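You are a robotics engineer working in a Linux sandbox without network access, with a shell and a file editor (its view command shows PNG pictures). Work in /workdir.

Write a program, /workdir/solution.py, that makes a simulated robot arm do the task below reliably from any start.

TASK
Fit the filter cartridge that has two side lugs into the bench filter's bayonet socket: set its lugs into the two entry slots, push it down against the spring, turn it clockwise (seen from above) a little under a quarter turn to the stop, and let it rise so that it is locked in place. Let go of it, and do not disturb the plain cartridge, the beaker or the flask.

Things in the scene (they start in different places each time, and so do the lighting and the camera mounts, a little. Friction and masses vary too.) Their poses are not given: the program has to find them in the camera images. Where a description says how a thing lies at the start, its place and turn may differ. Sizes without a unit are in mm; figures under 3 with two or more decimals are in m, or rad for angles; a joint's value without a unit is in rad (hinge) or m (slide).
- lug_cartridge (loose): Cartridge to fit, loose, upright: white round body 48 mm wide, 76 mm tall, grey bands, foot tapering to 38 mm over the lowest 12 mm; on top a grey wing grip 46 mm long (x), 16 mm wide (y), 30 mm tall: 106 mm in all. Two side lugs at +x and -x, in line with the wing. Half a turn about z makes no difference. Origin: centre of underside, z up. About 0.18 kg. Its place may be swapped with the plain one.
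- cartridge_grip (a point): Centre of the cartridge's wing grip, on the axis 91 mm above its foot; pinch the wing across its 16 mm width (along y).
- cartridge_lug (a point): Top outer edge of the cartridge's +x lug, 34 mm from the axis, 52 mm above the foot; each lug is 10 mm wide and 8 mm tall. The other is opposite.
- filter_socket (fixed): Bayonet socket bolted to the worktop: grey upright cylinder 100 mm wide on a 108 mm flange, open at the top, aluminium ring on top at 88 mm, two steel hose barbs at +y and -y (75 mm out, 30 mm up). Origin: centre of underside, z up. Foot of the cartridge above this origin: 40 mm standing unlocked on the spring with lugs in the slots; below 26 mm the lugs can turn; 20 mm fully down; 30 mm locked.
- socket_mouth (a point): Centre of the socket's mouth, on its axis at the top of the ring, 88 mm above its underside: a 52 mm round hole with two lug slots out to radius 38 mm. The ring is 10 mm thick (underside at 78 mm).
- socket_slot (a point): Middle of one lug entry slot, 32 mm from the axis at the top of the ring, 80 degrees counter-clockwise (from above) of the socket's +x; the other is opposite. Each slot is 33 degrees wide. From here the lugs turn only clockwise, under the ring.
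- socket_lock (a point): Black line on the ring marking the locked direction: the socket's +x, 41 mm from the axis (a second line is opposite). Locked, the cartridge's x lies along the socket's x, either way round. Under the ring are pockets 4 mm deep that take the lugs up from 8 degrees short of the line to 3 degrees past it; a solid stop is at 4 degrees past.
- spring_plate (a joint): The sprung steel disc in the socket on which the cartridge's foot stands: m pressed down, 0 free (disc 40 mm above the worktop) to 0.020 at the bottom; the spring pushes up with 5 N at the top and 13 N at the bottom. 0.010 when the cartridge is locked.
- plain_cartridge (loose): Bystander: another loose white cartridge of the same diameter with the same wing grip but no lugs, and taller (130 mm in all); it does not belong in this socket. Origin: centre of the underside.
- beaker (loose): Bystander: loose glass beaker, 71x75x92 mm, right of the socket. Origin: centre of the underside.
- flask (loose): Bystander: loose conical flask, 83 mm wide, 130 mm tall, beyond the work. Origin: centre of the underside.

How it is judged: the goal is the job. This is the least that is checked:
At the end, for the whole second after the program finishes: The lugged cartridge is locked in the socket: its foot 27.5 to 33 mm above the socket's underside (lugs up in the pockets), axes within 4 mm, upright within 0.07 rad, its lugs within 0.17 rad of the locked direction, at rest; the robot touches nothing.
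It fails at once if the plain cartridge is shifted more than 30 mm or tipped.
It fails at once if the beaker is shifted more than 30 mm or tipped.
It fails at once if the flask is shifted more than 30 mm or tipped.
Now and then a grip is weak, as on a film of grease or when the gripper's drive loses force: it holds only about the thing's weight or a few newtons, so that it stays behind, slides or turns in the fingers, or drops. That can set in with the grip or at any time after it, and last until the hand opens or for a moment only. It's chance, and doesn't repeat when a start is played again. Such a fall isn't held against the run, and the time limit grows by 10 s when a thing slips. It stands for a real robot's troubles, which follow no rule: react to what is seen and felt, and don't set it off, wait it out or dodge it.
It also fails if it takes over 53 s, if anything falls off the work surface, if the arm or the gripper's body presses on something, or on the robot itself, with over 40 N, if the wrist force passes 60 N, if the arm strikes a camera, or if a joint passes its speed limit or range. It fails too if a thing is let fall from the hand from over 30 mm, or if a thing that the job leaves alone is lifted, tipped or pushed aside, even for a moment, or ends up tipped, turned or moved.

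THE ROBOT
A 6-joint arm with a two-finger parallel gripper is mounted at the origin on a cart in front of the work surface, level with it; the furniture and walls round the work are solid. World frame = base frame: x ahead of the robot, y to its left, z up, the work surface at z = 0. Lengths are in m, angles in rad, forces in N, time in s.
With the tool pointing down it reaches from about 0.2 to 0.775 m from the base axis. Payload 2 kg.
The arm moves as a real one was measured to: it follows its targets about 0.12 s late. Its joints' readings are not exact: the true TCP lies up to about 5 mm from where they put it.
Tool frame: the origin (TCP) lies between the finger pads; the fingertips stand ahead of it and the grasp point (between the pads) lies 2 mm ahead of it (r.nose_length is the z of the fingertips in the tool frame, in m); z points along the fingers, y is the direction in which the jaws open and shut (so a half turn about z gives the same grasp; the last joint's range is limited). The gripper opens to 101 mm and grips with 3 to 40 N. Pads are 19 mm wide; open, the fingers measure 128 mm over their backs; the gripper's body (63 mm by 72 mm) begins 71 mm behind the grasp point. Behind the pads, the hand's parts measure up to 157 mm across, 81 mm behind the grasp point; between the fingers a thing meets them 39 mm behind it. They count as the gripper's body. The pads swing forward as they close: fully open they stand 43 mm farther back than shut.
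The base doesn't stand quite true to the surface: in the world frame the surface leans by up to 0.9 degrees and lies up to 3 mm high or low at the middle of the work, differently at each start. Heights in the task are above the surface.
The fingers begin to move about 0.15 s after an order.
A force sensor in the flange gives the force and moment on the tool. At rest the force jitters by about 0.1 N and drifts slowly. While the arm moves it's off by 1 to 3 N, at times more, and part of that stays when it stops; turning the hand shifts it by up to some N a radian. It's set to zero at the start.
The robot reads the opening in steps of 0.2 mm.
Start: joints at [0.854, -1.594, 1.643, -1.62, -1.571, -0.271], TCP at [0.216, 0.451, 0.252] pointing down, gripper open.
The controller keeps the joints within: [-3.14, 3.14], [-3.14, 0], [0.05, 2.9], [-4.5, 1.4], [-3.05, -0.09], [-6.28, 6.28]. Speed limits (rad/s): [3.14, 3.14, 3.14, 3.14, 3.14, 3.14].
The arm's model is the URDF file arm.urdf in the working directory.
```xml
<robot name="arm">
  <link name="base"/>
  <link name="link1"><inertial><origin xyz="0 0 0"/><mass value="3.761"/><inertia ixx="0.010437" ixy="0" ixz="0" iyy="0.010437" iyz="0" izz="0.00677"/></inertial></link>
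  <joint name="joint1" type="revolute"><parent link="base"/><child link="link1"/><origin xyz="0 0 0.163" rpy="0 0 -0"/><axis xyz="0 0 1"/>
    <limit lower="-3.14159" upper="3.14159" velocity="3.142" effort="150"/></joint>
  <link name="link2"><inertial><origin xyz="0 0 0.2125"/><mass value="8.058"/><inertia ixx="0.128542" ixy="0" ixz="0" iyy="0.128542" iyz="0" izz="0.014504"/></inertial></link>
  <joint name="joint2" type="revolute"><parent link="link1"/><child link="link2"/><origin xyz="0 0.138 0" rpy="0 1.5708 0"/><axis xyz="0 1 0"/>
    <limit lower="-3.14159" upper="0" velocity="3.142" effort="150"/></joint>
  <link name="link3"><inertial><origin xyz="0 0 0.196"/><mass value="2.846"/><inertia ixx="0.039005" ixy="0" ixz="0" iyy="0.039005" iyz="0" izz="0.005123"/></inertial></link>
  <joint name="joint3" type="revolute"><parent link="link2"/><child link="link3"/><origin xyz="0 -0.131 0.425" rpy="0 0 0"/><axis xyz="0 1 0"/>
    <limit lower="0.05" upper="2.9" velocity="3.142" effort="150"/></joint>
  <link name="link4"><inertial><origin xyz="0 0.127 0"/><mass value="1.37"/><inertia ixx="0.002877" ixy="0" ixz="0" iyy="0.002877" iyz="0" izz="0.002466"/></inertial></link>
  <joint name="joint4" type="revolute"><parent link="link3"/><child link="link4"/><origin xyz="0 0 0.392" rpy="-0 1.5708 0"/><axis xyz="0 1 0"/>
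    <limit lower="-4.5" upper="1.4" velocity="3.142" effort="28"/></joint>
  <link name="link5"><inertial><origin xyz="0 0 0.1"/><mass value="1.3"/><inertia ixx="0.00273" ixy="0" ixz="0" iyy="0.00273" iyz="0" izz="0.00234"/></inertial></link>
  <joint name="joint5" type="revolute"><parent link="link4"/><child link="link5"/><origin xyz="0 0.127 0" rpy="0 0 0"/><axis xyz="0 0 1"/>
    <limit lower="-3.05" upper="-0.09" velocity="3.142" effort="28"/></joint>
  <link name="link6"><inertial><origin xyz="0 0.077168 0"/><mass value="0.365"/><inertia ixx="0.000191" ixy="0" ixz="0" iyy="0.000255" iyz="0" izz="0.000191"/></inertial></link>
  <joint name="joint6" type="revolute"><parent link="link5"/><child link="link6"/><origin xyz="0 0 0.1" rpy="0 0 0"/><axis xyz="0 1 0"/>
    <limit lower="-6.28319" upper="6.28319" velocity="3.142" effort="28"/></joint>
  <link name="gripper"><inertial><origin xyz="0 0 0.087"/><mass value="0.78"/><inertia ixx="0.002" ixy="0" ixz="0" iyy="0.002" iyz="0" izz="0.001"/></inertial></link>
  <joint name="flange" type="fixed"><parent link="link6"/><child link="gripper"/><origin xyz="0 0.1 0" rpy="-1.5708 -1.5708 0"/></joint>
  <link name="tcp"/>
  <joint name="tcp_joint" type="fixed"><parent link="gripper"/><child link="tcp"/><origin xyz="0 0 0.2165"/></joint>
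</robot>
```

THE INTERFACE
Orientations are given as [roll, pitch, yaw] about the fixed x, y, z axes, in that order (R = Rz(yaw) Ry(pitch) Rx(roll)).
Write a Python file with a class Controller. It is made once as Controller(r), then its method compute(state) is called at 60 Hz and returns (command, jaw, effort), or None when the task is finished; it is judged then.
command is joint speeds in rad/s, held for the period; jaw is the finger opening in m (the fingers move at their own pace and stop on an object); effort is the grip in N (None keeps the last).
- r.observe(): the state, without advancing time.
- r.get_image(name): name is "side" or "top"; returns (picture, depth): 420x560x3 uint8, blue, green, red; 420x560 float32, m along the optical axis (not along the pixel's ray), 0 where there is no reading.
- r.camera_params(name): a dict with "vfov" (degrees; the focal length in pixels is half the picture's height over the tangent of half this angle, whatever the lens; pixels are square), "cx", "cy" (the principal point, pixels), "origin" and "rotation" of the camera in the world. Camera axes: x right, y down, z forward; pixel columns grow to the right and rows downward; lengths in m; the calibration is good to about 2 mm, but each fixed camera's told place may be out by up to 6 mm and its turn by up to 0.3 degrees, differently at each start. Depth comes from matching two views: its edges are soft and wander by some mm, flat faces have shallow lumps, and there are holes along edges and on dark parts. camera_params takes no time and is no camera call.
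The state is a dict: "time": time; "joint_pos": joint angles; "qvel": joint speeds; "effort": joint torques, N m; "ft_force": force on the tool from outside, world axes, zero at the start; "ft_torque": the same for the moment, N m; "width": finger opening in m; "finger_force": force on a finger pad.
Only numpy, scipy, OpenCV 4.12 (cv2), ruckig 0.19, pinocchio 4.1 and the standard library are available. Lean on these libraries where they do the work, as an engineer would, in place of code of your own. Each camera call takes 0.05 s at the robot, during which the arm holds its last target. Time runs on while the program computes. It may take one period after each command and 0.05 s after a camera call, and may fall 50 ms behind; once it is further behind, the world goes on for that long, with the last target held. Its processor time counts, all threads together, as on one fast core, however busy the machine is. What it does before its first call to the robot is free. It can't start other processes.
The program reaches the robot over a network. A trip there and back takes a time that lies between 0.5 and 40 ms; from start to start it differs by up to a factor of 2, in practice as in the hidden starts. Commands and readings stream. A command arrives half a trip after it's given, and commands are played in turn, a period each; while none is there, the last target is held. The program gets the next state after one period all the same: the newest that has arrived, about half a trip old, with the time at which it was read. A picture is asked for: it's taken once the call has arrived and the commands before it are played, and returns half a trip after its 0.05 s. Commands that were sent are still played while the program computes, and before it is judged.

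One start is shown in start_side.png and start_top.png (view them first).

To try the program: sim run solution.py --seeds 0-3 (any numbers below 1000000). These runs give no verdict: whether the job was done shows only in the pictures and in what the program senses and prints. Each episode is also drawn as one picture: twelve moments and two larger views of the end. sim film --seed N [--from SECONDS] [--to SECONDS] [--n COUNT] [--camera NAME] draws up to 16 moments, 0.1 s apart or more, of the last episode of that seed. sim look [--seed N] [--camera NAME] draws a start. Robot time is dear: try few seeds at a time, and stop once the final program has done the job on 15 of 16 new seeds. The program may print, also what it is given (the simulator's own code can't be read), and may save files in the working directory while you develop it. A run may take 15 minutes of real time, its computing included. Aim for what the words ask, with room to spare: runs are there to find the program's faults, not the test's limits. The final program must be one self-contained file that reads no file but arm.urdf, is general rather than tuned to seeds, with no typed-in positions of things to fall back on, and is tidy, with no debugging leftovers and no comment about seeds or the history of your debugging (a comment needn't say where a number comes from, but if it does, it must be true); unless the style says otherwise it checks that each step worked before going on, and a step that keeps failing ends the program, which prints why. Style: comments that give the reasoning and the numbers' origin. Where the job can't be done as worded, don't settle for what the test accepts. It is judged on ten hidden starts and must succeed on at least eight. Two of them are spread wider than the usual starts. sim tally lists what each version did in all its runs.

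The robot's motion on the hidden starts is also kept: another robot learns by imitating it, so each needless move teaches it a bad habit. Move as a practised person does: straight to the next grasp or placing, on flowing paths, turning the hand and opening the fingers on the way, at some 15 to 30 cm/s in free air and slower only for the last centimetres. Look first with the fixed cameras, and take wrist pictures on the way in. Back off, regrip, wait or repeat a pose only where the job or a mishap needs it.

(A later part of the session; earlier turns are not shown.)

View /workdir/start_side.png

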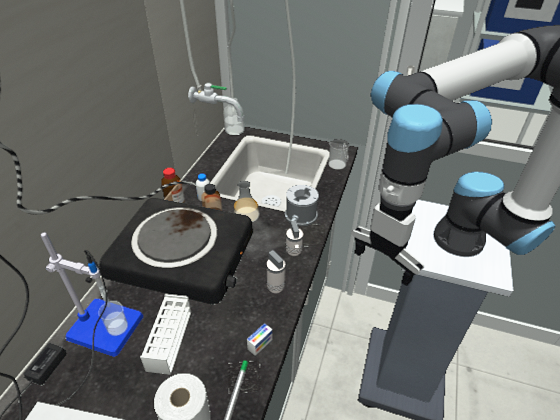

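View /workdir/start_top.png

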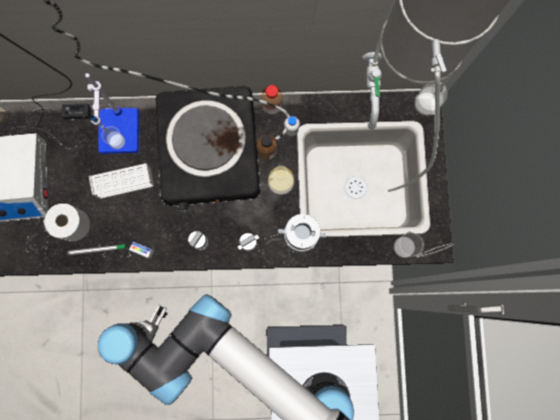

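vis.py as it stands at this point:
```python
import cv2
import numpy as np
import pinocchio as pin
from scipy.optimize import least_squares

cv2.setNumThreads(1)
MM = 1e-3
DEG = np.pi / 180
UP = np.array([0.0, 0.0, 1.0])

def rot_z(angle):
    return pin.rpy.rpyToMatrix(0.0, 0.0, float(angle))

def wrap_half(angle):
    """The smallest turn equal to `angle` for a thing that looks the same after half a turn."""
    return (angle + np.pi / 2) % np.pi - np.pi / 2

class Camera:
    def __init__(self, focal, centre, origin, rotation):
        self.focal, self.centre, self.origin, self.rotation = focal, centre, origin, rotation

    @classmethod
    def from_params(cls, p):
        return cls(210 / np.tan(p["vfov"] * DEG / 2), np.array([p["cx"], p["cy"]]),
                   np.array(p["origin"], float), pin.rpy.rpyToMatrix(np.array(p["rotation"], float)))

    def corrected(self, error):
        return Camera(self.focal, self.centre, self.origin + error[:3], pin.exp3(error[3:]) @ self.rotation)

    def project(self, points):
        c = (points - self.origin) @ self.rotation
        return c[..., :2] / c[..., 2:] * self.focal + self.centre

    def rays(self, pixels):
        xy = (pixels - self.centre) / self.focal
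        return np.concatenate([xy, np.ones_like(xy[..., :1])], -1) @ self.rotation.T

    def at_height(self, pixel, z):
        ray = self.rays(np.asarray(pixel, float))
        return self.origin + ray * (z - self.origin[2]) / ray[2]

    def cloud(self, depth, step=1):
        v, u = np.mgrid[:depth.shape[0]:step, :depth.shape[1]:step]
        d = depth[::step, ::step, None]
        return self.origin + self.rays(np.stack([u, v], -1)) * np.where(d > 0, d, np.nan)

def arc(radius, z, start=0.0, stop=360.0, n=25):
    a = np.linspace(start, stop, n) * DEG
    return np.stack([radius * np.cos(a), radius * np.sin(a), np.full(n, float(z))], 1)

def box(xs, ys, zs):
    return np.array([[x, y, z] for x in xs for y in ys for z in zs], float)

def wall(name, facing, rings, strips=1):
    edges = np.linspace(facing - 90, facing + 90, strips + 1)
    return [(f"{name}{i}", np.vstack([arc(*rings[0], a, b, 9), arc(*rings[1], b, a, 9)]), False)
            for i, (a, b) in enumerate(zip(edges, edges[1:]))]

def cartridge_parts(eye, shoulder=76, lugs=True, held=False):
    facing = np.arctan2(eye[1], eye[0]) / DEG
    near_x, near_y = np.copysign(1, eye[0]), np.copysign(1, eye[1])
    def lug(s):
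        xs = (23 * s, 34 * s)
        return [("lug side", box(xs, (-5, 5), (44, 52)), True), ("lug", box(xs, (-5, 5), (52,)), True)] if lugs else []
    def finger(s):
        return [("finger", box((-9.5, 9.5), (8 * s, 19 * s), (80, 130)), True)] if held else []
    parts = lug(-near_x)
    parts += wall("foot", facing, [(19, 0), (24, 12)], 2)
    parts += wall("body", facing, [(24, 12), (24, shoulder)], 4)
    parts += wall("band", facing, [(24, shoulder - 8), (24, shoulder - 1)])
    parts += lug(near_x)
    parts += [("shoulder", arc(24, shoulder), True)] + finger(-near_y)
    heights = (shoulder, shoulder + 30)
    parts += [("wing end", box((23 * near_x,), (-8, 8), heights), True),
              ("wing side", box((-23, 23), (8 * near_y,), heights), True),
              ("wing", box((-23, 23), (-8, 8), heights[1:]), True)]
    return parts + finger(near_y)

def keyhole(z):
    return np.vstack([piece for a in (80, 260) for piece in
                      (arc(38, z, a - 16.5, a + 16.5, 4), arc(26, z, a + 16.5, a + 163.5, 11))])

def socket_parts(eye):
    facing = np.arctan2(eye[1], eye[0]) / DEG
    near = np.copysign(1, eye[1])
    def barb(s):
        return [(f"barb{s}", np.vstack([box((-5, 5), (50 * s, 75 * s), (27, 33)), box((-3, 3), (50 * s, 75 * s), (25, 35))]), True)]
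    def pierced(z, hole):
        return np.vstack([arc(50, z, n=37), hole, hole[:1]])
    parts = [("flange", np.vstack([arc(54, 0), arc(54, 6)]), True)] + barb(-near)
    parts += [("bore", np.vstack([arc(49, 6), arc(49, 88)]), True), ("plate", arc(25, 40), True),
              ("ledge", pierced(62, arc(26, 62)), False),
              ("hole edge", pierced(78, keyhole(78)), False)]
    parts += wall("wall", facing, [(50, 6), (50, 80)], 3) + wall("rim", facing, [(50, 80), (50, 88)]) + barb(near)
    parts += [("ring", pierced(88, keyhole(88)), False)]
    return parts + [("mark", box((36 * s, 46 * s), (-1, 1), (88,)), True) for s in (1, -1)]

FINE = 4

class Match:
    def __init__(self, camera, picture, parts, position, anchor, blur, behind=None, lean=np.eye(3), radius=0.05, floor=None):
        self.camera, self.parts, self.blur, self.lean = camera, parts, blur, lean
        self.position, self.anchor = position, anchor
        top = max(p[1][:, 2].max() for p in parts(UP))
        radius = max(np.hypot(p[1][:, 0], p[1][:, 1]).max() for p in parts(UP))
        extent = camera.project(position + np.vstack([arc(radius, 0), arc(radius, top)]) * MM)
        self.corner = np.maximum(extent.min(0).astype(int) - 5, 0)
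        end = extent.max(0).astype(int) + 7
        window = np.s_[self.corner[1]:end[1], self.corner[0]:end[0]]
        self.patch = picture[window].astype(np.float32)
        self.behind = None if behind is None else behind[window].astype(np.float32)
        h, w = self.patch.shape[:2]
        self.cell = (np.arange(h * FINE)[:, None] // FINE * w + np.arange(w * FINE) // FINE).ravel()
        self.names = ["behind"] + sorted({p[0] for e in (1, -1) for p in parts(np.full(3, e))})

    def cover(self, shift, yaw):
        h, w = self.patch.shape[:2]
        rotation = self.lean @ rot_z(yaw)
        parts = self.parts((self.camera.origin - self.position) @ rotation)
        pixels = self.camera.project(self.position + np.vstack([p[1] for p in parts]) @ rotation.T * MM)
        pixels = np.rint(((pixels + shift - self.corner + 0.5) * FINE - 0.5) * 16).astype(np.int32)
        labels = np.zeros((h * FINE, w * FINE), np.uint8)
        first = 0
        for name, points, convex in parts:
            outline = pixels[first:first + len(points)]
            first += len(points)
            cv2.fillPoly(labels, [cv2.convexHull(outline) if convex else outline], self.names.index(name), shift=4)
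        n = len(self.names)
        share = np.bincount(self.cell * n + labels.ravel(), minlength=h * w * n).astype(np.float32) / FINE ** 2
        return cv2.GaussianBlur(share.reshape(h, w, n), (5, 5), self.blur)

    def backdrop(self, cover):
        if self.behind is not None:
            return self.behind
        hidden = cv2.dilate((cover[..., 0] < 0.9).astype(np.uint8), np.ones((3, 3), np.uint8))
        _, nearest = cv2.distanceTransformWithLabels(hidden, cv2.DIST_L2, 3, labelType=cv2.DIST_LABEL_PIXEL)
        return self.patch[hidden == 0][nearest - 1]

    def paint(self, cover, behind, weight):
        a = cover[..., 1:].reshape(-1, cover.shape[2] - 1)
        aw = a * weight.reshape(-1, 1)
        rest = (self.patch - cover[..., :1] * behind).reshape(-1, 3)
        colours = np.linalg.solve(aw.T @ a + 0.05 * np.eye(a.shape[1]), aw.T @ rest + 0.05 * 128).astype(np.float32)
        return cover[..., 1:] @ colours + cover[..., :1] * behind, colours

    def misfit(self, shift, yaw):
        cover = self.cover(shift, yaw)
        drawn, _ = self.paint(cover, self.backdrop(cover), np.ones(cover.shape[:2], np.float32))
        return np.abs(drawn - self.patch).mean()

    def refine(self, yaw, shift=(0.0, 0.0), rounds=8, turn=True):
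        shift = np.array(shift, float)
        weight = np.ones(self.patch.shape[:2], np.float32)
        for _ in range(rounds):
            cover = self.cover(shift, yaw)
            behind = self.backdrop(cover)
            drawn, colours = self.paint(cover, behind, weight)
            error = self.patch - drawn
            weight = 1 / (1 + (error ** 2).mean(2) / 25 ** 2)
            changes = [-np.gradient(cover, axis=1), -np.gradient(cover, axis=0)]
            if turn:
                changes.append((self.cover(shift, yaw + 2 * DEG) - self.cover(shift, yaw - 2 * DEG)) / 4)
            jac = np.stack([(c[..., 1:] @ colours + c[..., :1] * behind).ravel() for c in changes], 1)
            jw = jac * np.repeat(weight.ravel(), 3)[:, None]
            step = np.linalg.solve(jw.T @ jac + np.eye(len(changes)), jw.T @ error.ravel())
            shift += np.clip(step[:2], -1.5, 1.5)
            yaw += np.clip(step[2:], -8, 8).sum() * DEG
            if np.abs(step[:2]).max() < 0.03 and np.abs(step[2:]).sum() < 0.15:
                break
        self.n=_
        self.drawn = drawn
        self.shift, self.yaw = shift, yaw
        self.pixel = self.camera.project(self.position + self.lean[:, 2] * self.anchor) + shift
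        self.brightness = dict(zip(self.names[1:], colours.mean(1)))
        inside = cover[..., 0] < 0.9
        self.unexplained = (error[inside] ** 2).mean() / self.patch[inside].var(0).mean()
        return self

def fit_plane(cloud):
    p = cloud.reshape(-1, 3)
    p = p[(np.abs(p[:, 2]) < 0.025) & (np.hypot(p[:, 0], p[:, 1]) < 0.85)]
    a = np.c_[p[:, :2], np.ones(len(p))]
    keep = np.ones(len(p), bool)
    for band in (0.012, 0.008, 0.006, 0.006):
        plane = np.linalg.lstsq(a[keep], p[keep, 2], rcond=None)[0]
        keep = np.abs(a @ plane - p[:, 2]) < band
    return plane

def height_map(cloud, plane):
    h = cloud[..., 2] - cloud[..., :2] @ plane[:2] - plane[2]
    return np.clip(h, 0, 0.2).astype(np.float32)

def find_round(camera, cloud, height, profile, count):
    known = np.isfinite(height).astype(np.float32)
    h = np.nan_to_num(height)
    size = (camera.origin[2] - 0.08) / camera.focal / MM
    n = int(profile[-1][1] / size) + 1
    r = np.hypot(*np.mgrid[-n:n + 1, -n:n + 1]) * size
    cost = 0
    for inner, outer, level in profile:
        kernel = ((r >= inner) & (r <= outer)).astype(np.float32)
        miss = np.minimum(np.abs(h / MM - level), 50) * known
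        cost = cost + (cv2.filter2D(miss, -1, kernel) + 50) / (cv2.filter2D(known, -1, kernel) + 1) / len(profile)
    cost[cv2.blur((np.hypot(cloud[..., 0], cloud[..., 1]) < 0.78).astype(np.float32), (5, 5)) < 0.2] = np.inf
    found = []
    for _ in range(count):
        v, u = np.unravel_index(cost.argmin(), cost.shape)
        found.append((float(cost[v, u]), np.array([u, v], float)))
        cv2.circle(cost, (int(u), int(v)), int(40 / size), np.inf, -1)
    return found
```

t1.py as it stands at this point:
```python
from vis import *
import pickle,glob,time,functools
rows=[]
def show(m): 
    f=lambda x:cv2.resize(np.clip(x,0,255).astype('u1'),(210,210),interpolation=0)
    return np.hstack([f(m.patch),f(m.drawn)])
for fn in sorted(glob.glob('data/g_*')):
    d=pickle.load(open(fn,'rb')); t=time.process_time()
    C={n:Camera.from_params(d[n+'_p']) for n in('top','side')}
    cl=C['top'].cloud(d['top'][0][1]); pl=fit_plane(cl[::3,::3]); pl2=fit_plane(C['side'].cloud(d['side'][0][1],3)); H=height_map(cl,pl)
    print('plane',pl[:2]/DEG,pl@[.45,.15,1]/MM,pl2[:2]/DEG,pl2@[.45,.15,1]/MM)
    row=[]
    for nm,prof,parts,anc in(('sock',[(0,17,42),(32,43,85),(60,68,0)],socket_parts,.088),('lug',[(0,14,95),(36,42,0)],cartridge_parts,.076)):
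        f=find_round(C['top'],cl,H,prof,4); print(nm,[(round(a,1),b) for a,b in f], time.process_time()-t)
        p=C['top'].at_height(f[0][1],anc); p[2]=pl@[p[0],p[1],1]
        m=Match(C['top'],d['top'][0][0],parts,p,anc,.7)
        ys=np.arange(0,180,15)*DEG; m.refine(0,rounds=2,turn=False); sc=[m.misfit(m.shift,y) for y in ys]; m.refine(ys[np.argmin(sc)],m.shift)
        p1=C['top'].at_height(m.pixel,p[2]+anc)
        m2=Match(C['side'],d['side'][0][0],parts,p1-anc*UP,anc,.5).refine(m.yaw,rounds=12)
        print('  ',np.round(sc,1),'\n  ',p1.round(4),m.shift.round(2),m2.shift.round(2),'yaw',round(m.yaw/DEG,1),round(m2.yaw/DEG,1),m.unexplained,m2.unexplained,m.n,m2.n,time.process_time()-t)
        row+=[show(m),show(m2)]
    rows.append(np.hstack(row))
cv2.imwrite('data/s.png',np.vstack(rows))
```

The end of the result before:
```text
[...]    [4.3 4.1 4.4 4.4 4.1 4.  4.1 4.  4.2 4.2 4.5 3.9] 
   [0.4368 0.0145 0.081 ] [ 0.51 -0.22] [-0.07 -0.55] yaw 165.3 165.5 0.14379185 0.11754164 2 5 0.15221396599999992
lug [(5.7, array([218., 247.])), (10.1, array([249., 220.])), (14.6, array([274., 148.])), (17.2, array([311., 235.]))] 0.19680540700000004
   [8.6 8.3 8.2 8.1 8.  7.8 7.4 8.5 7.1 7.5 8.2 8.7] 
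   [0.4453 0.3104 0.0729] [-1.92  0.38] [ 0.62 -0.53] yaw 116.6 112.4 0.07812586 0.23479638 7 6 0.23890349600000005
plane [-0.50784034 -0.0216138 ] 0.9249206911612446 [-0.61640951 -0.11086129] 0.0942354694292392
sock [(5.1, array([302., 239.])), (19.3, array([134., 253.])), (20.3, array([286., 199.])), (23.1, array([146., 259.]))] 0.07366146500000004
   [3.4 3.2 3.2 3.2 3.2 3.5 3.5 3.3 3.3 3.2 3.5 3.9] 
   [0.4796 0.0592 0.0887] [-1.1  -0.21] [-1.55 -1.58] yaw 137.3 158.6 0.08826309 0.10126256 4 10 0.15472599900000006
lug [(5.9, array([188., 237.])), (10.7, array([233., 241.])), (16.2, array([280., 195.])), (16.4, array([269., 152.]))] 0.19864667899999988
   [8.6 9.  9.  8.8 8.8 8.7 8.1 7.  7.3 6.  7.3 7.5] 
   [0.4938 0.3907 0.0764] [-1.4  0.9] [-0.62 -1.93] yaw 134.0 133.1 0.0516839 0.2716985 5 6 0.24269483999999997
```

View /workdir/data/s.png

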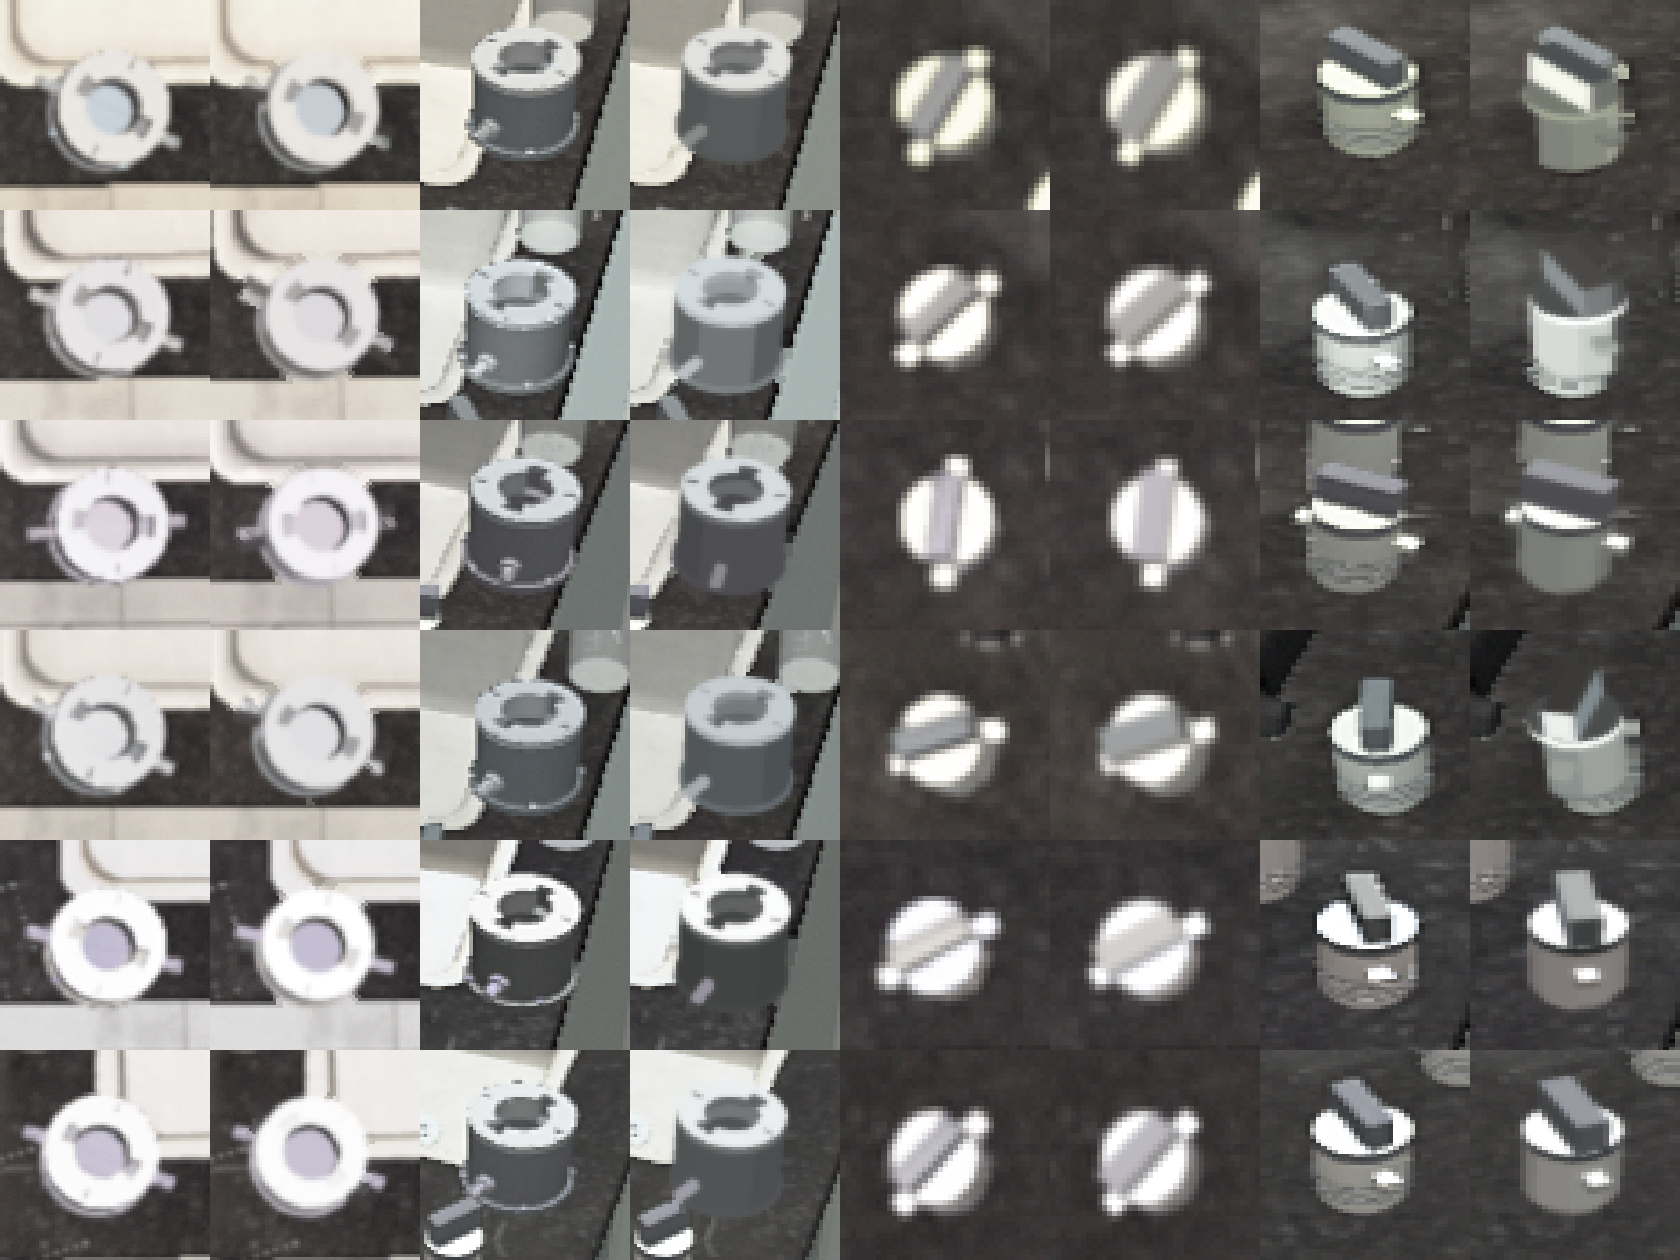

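```bash
cd /workdir; python3 - <<'E'
s=open('vis.py').read()
s=s.replace('''FINE = 4
''','''FINE = 4
SHADES = {"shoulder": 245, "lug": 245, "ring": 220, "plate": 200, "barb": 170, "ledge": 150, "wing": 140,
          "body": 140, "foot": 130, "cheek": 130, "flange": 130, "mark": 60, "rim": 110, "bore": 90, "edge": 100,
          "wall": 75, "end": 70, "side": 70, "band": 60, "finger": 25}
''').replace('"lug side"','"cheek"').replace('"wing end"','"end"').replace('"wing side"','"side"').replace('"hole edge"','"edge"').replace('f"barb{s}"','"barb"')
s=s.replace('''
    def cover(self''','''        self.shades = np.array([SHADES[n.rstrip("0123")] for n in self.names[1:]], np.float32)

    def cover(self''')
s=s.replace("- 5, 0)","- SEARCH, 0)").replace("+ 7\n","+ SEARCH + 2\n").replace("FINE = 4","FINE = 4\nSEARCH = 7")
s=s.replace("aw.T @ rest + 0.05 * 128","aw.T @ rest + 0.05 * self.shades[:, None]")
a=s.index("    def misfit"); b=s.index("    def refine")
s=s[:a]+'''    def search(self, yaws):
        grey, inner = self.patch.mean(2), np.s_[SEARCH:-SEARCH, SEARCH:-SEARCH]
        best = -np.inf
        self.sc=[]
        for yaw in yaws:
            cover = self.cover(np.zeros(2), yaw)[inner]
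            drawn = cover[..., 1:] @ self.shades + cover[..., 0] * 60
            score = cv2.matchTemplate(grey, drawn, cv2.TM_CCOEFF_NORMED, mask=(cover[..., 0] < 0.5).astype(np.uint8))
            _, peak, _, where = cv2.minMaxLoc(np.nan_to_num(score, posinf=0))
            self.sc.append(peak)
            if peak > best:
                best, self.yaw, self.shift = peak, yaw, np.array(where, float) - SEARCH
        self.score = best
        return self

'''+s[b:]
s=s.replace('''    def refine(self, yaw, shift=(0.0, 0.0), rounds=8, turn=True):
        shift = np.array(shift, float)''','''    def refine(self, rounds=8, turn=True):
        shift, yaw = self.shift.copy(), self.yaw''')
s=s.replace("        self.drawn = drawn\n","        self.drawn = drawn; self.cost=np.log1p((error**2).mean(2)/625).sum()\n")
s=s.replace("def arc(","G=dict(b0=8,b1=1,ro=50,rw=50,br=5,bl=75,ledge=62,bore=26,plate=25,rim=80,fl=6,m0=36,m1=46,mw=1,hole=26,slot=38,sw=16.5,lw=5,l1=34,ww=8,wl=23,rb=24,collar=7,bt=.7,bs=.5,ft=19,fz=80)\ndef arc(")
s=s.replace("shoulder - 8), (24, shoulder - 1)","shoulder - G['b0']), (24, shoulder - G['b1'])")
s=s.replace('''[("barb", np.vstack([box((-5, 5), (50 * s, 75 * s), (27, 33)), box((-3, 3), (50 * s, 75 * s), (25, 35))]), True)]''',
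 '''[("barb", np.vstack([arc(r, y * s, n=9) for y in ys])[:, [0, 2, 1]] + 30 * UP, True) for r, ys in ((G['collar'], (50, 54)), (G['br'], (54, G['bl'])))]''')
s=s.replace("arc(50, z, n=37)","arc(G['ro'], z, n=37)").replace("arc(54, 6)","arc(54, G['fl'])").replace("arc(25, 40)","arc(G['plate'], 40)").replace("pierced(62, arc(26, 62))","pierced(G['ledge'], arc(G['bore'], G['ledge']))")
s=s.replace("[(50, 6), (50, 80)]","[(G['rw'], G['fl']), (G['rw'], G['rim'])]").replace("[(50, 80), (50, 88)]","[(G['ro'], G['rim']), (G['ro'], 88)]").replace("(36 * s, 46 * s), (-1, 1)","(G['m0'] * s, G['m1'] * s), (-G['mw'], G['mw'])")
s=s.replace("arc(38, z, a - 16.5, a + 16.5, 4), arc(26, z, a + 16.5, a + 163.5, 11)","arc(G['slot'], z, a - G['sw'], a + G['sw'], 4), arc(G['hole'], z, a + G['sw'], a + 180-G['sw'], 11)")
s=s.replace('[("flange", np.vstack([arc(54, 0), arc(54, G[\'fl\'])]), True)]','wall("wall", facing, [(54, 0), (54, G[\'fl\'])]) + [("flange", arc(54, G[\'fl\']), True)]')
open('vis.py','w').write(s)
E
cat > t1.py <<'E'
from vis import *
import pickle,glob,time,functools,sys
rows=[];MS=[]
def show(m): 
    f=lambda x:cv2.resize(np.clip(x,0,255).astype('u1'),(240,240),interpolation=0)
    return np.hstack([f(m.patch),f(m.drawn)])
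for fn in sorted(glob.glob('data/g_*')):
    d=pickle.load(open(fn,'rb')); t=time.process_time()
    C={n:Camera.from_params(d[n+'_p']) for n in('top','side')}
    cl=C['top'].cloud(d['top'][0][1]); pl=fit_plane(cl[::3,::3]);H=height_map(cl,pl)
    row=[]
    for nm,prof,parts,anc in(('sock',[(0,17,42),(32,43,85),(60,68,0)],socket_parts,.088),('lug',[(0,14,95),(36,42,0)],cartridge_parts,.076)):
        f=find_round(C['top'],cl,H,prof,4)
        p=C['top'].at_height(f[0][1],anc); p[2]=pl@[p[0],p[1],1]
        ys=np.arange(0,180,12)*DEG
        m=Match(C['top'],d['top'][0][0],parts,p,anc,G['bt']).search(ys).refine()
        p1=C['top'].at_height(m.pixel,p[2]+anc)
        m2=Match(C['side'],d['side'][0][0],parts,p1-anc*UP,anc,G['bs']).search(ys).refine()
        print('  ',np.round(m.sc,2),'\n  ',np.round(m2.sc,2),'\n  ',p1.round(4),m.shift.round(2),m2.shift.round(2),'yaw',round(m.yaw/DEG,1),round(m2.yaw/DEG,1),m.unexplained,m2.unexplained,m.n,m2.n,time.process_time()-t)
        row+=[show(m),show(m2)];MS+=[m,m2]
    rows.append(np.hstack(row))
def cost():
    c=0
    for i,m in enumerate(MS):
        m.blur=G['bs'] if i%2 else G['bt']; c+=m.refine(rounds=2).cost
    return c
if len(sys.argv)>1:
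  for it in range(2):
    for k,st in dict(bt=.1,bs=.1,b0=1,b1=1,ro=.5,rw=.5,br=.5,bl=1,ledge=2,bore=1,plate=1,rim=2,fl=1,m0=1,m1=1,mw=.4,hole=.5,slot=.5,sw=1,collar=1).items():
        best=cost()
        for sg in(1,-1):
            for _ in range(6):
                G[k]+=sg*st; c=cost()
                if c<best-.5: best=c
                else: G[k]-=sg*st;break
    print(best,G)
  cost();print([round(m.yaw/DEG,1) for m in MS])
rows=[np.hstack([show(m) for m in MS[i:i+4]]) for i in range(0,len(MS),4)]
cv2.imwrite('data/s.png',np.vstack(rows))
E
OMP_NUM_THREADS=1 python3 t1.py 1
```

View /workdir/data/s.png

```text
   [0.77 0.76 0.74 0.75 0.76 0.76 0.74 0.74 0.73 0.74 0.74 0.79 0.83 0.9
 0.8 ] 
   [0.84 0.83 0.82 0.82 0.82 0.82 0.81 0.81 0.81 0.81 0.82 0.84 0.89 0.93
 0.87] 
   [ 0.4518 -0.0471  0.0849] [1.37 1.07] [-0.16 -2.97] yaw 154.9 153.7 0.038698293 0.094949864 4 4 0.219839043
   [0.48 0.39 0.25 0.21 0.22 0.19 0.18 0.23 0.32 0.39 0.47 0.58 0.87 0.81
 0.55] 
   [0.4  0.29 0.23 0.18 0.17 0.16 0.12 0.12 0.17 0.28 0.47 0.67 0.79 0.72
 0.55] 
   [0.5011 0.3043 0.0735] [-0.1  -0.28] [ 0.22 -3.45] yaw 148.0 146.8 0.033368193 0.20920354 4 7 0.351134665
   [0.76 0.73 0.73 0.72 0.73 0.74 0.74 0.73 0.74 0.76 0.74 0.74 0.77 0.89
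 0.81] 
   [0.82 0.8  0.8  0.79 0.78 0.77 0.78 0.79 0.78 0.78 0.77 0.79 0.83 0.9
 0.86] 
   [ 0.4469 -0.0365  0.0916] [1.38 0.29] [-1.67  3.59] yaw 159.0 157.7 0.12921323 0.16458865 4 3 0.222588157
   [0.31 0.23 0.22 0.23 0.23 0.2  0.26 0.39 0.44 0.5  0.7  0.87 0.63 0.47
 0.41] 
   [0.25 0.24 0.25 0.24 0.21 0.21 0.19 0.28 0.36 0.43 0.68 0.75 0.61 0.44
 0.32] 
   [0.501  0.2881 0.0841] [-0.1  -0.13] [-1.09  4.32] yaw 130.9 129.5 0.07054946 0.2359591 2 6 0.341896585
   [0.84 0.8  0.75 0.74 0.75 0.78 0.8  0.8  0.8  0.79 0.78 0.75 0.72 0.74
 0.76] 
   [0.93 0.9  0.85 0.83 0.82 0.82 0.83 0.83 0.82 0.82 0.81 0.81 0.82 0.83
 0.86] 
   [ 0.4365 -0.0537  0.085 ] [1.57 0.13] [-0.1   0.17] yaw 4.4 3.2 0.088346556 0.10469987 5 3 0.20167615299999997
   [0.73 0.49 0.36 0.34 0.26 0.21 0.15 0.12 0.18 0.2  0.28 0.33 0.34 0.46
 0.76] 
   [0.71 0.52 0.42 0.35 0.26 0.2  0.16 0.14 0.18 0.2  0.25 0.4  0.54 0.69
 0.8 ] 
   [0.4499 0.247  0.0733] [ 0.69 -0.74] [-0.72  0.42] yaw 172.4 170.6 0.07626437 0.16646329 6 7 0.32504994600000003
   [0.76 0.74 0.75 0.73 0.74 0.75 0.74 0.74 0.74 0.73 0.73 0.77 0.81 0.9
 0.8 ] 
   [0.82 0.81 0.81 0.8  0.81 0.79 0.79 0.79 0.77 0.78 0.79 0.81 0.88 0.91
 0.85] 
   [ 0.4561 -0.0422  0.0927] [ 0.31 -0.08] [1.   3.46] yaw 155.1 154.0 0.05257813 0.10486508 3 5 0.19905262
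   [0.22 0.19 0.25 0.3  0.31 0.36 0.44 0.6  0.79 0.91 0.67 0.44 0.44 0.4
 0.32] 
   [0.28 0.28 0.28 0.27 0.29 0.35 0.38 0.45 0.67 0.87 0.77 0.51 0.32 0.24
 0.25] 
   [0.5174 0.432  0.0835] [-0.14  1.07] [2.38 4.23] yaw 107.6 109.0 0.06981454 0.12993193 2 4 0.313211801
   [0.7  0.67 0.68 0.67 0.67 0.69 0.7  0.71 0.69 0.68 0.68 0.67 0.69 0.71
 0.77] 
   [0.86 0.83 0.82 0.82 0.81 0.82 0.83 0.82 0.82 0.82 0.82 0.82 0.84 0.88
 0.91] 
   [0.4368 0.0145 0.081 ] [ 0.51 -0.22] [-0.07 -0.61] yaw 165.3 165.6 0.1505173 0.09660181 4 5 0.215600169
   [0.26 0.18 0.19 0.25 0.33 0.37 0.29 0.4  0.41 0.65 0.74 0.46 0.37 0.37
 0.32] 
   [0.24 0.22 0.21 0.23 0.24 0.27 0.26 0.39 0.59 0.77 0.72 0.54 0.36 0.3
 0.25] 
   [0.4453 0.3105 0.0729] [-1.95  0.39] [ 0.64 -0.54] yaw 117.2 111.9 0.0752555 0.23362882 7 5 0.35619920199999977
   [0.75 0.72 0.71 0.71 0.71 0.72 0.72 0.71 0.71 0.71 0.73 0.74 0.75 0.83
 0.77] 
   [0.84 0.82 0.82 0.81 0.81 0.81 0.81 0.81 0.81 0.82 0.8  0.82 0.85 0.92
 0.88] 
   [0.4796 0.0593 0.0887] [-1.13 -0.2 ] [-1.54 -1.68] yaw 158.0 158.3 0.076810874 0.08609302 3 4 0.2337817499999999
   [0.4  0.28 0.22 0.19 0.25 0.28 0.25 0.3  0.38 0.47 0.6  0.8  0.66 0.47
 0.46] 
   [0.21 0.19 0.21 0.2  0.22 0.2  0.12 0.22 0.36 0.51 0.73 0.8  0.65 0.46
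 0.31] 
   [0.4938 0.3909 0.0764] [-1.46  0.88] [-0.59 -1.95] yaw 133.9 133.4 0.06373072 0.25497064 4 6 0.365147962
5213.796 {'b0': 10, 'b1': 3, 'ro': 50.5, 'rw': 49.0, 'br': 5.0, 'bl': 73, 'ledge': 58, 'bore': 26, 'plate': 25, 'rim': 80, 'fl': 8, 'm0': 36, 'm1': 46, 'mw': 1.4, 'hole': 25.5, 'slot': 38.0, 'sw': 16.5, 'lw': 5, 'l1': 34, 'ww': 8, 'wl': 23, 'rb': 24, 'collar': 9, 'bt': 0.7, 'bs': 0.4, 'ft': 19, 'fz': 80}
5148.5996 {'b0': 9, 'b1': 6, 'ro': 50.5, 'rw': 49.0, 'br': 5.5, 'bl': 73, 'ledge': 60, 'bore': 26, 'plate': 24, 'rim': 80, 'fl': 9, 'm0': 37, 'm1': 46, 'mw': 1.7999999999999998, 'hole': 25.5, 'slot': 38.5, 'sw': 16.5, 'lw': 5, 'l1': 34, 'ww': 8, 'wl': 23, 'rb': 24, 'collar': 9, 'bt': 0.7, 'bs': 0.4, 'ft': 19, 'fz': 80}
[np.float64(154.8), np.float64(154.5), np.float64(148.5), np.float64(147.3), np.float64(158.9), np.float64(158.2), np.float64(130.6), np.float64(126.6), np.float64(4.4), np.float64(3.8), np.float64(172.5), np.float64(170.2), np.float64(154.9), np.float64(154.7), np.float64(107.3), np.float64(109.0), np.float64(165.5), np.float64(165.9), np.float64(117.3), np.float64(112.4), np.float64(158.1), np.float64(158.5), np.float64(134.0), np.float64(134.0)]
```

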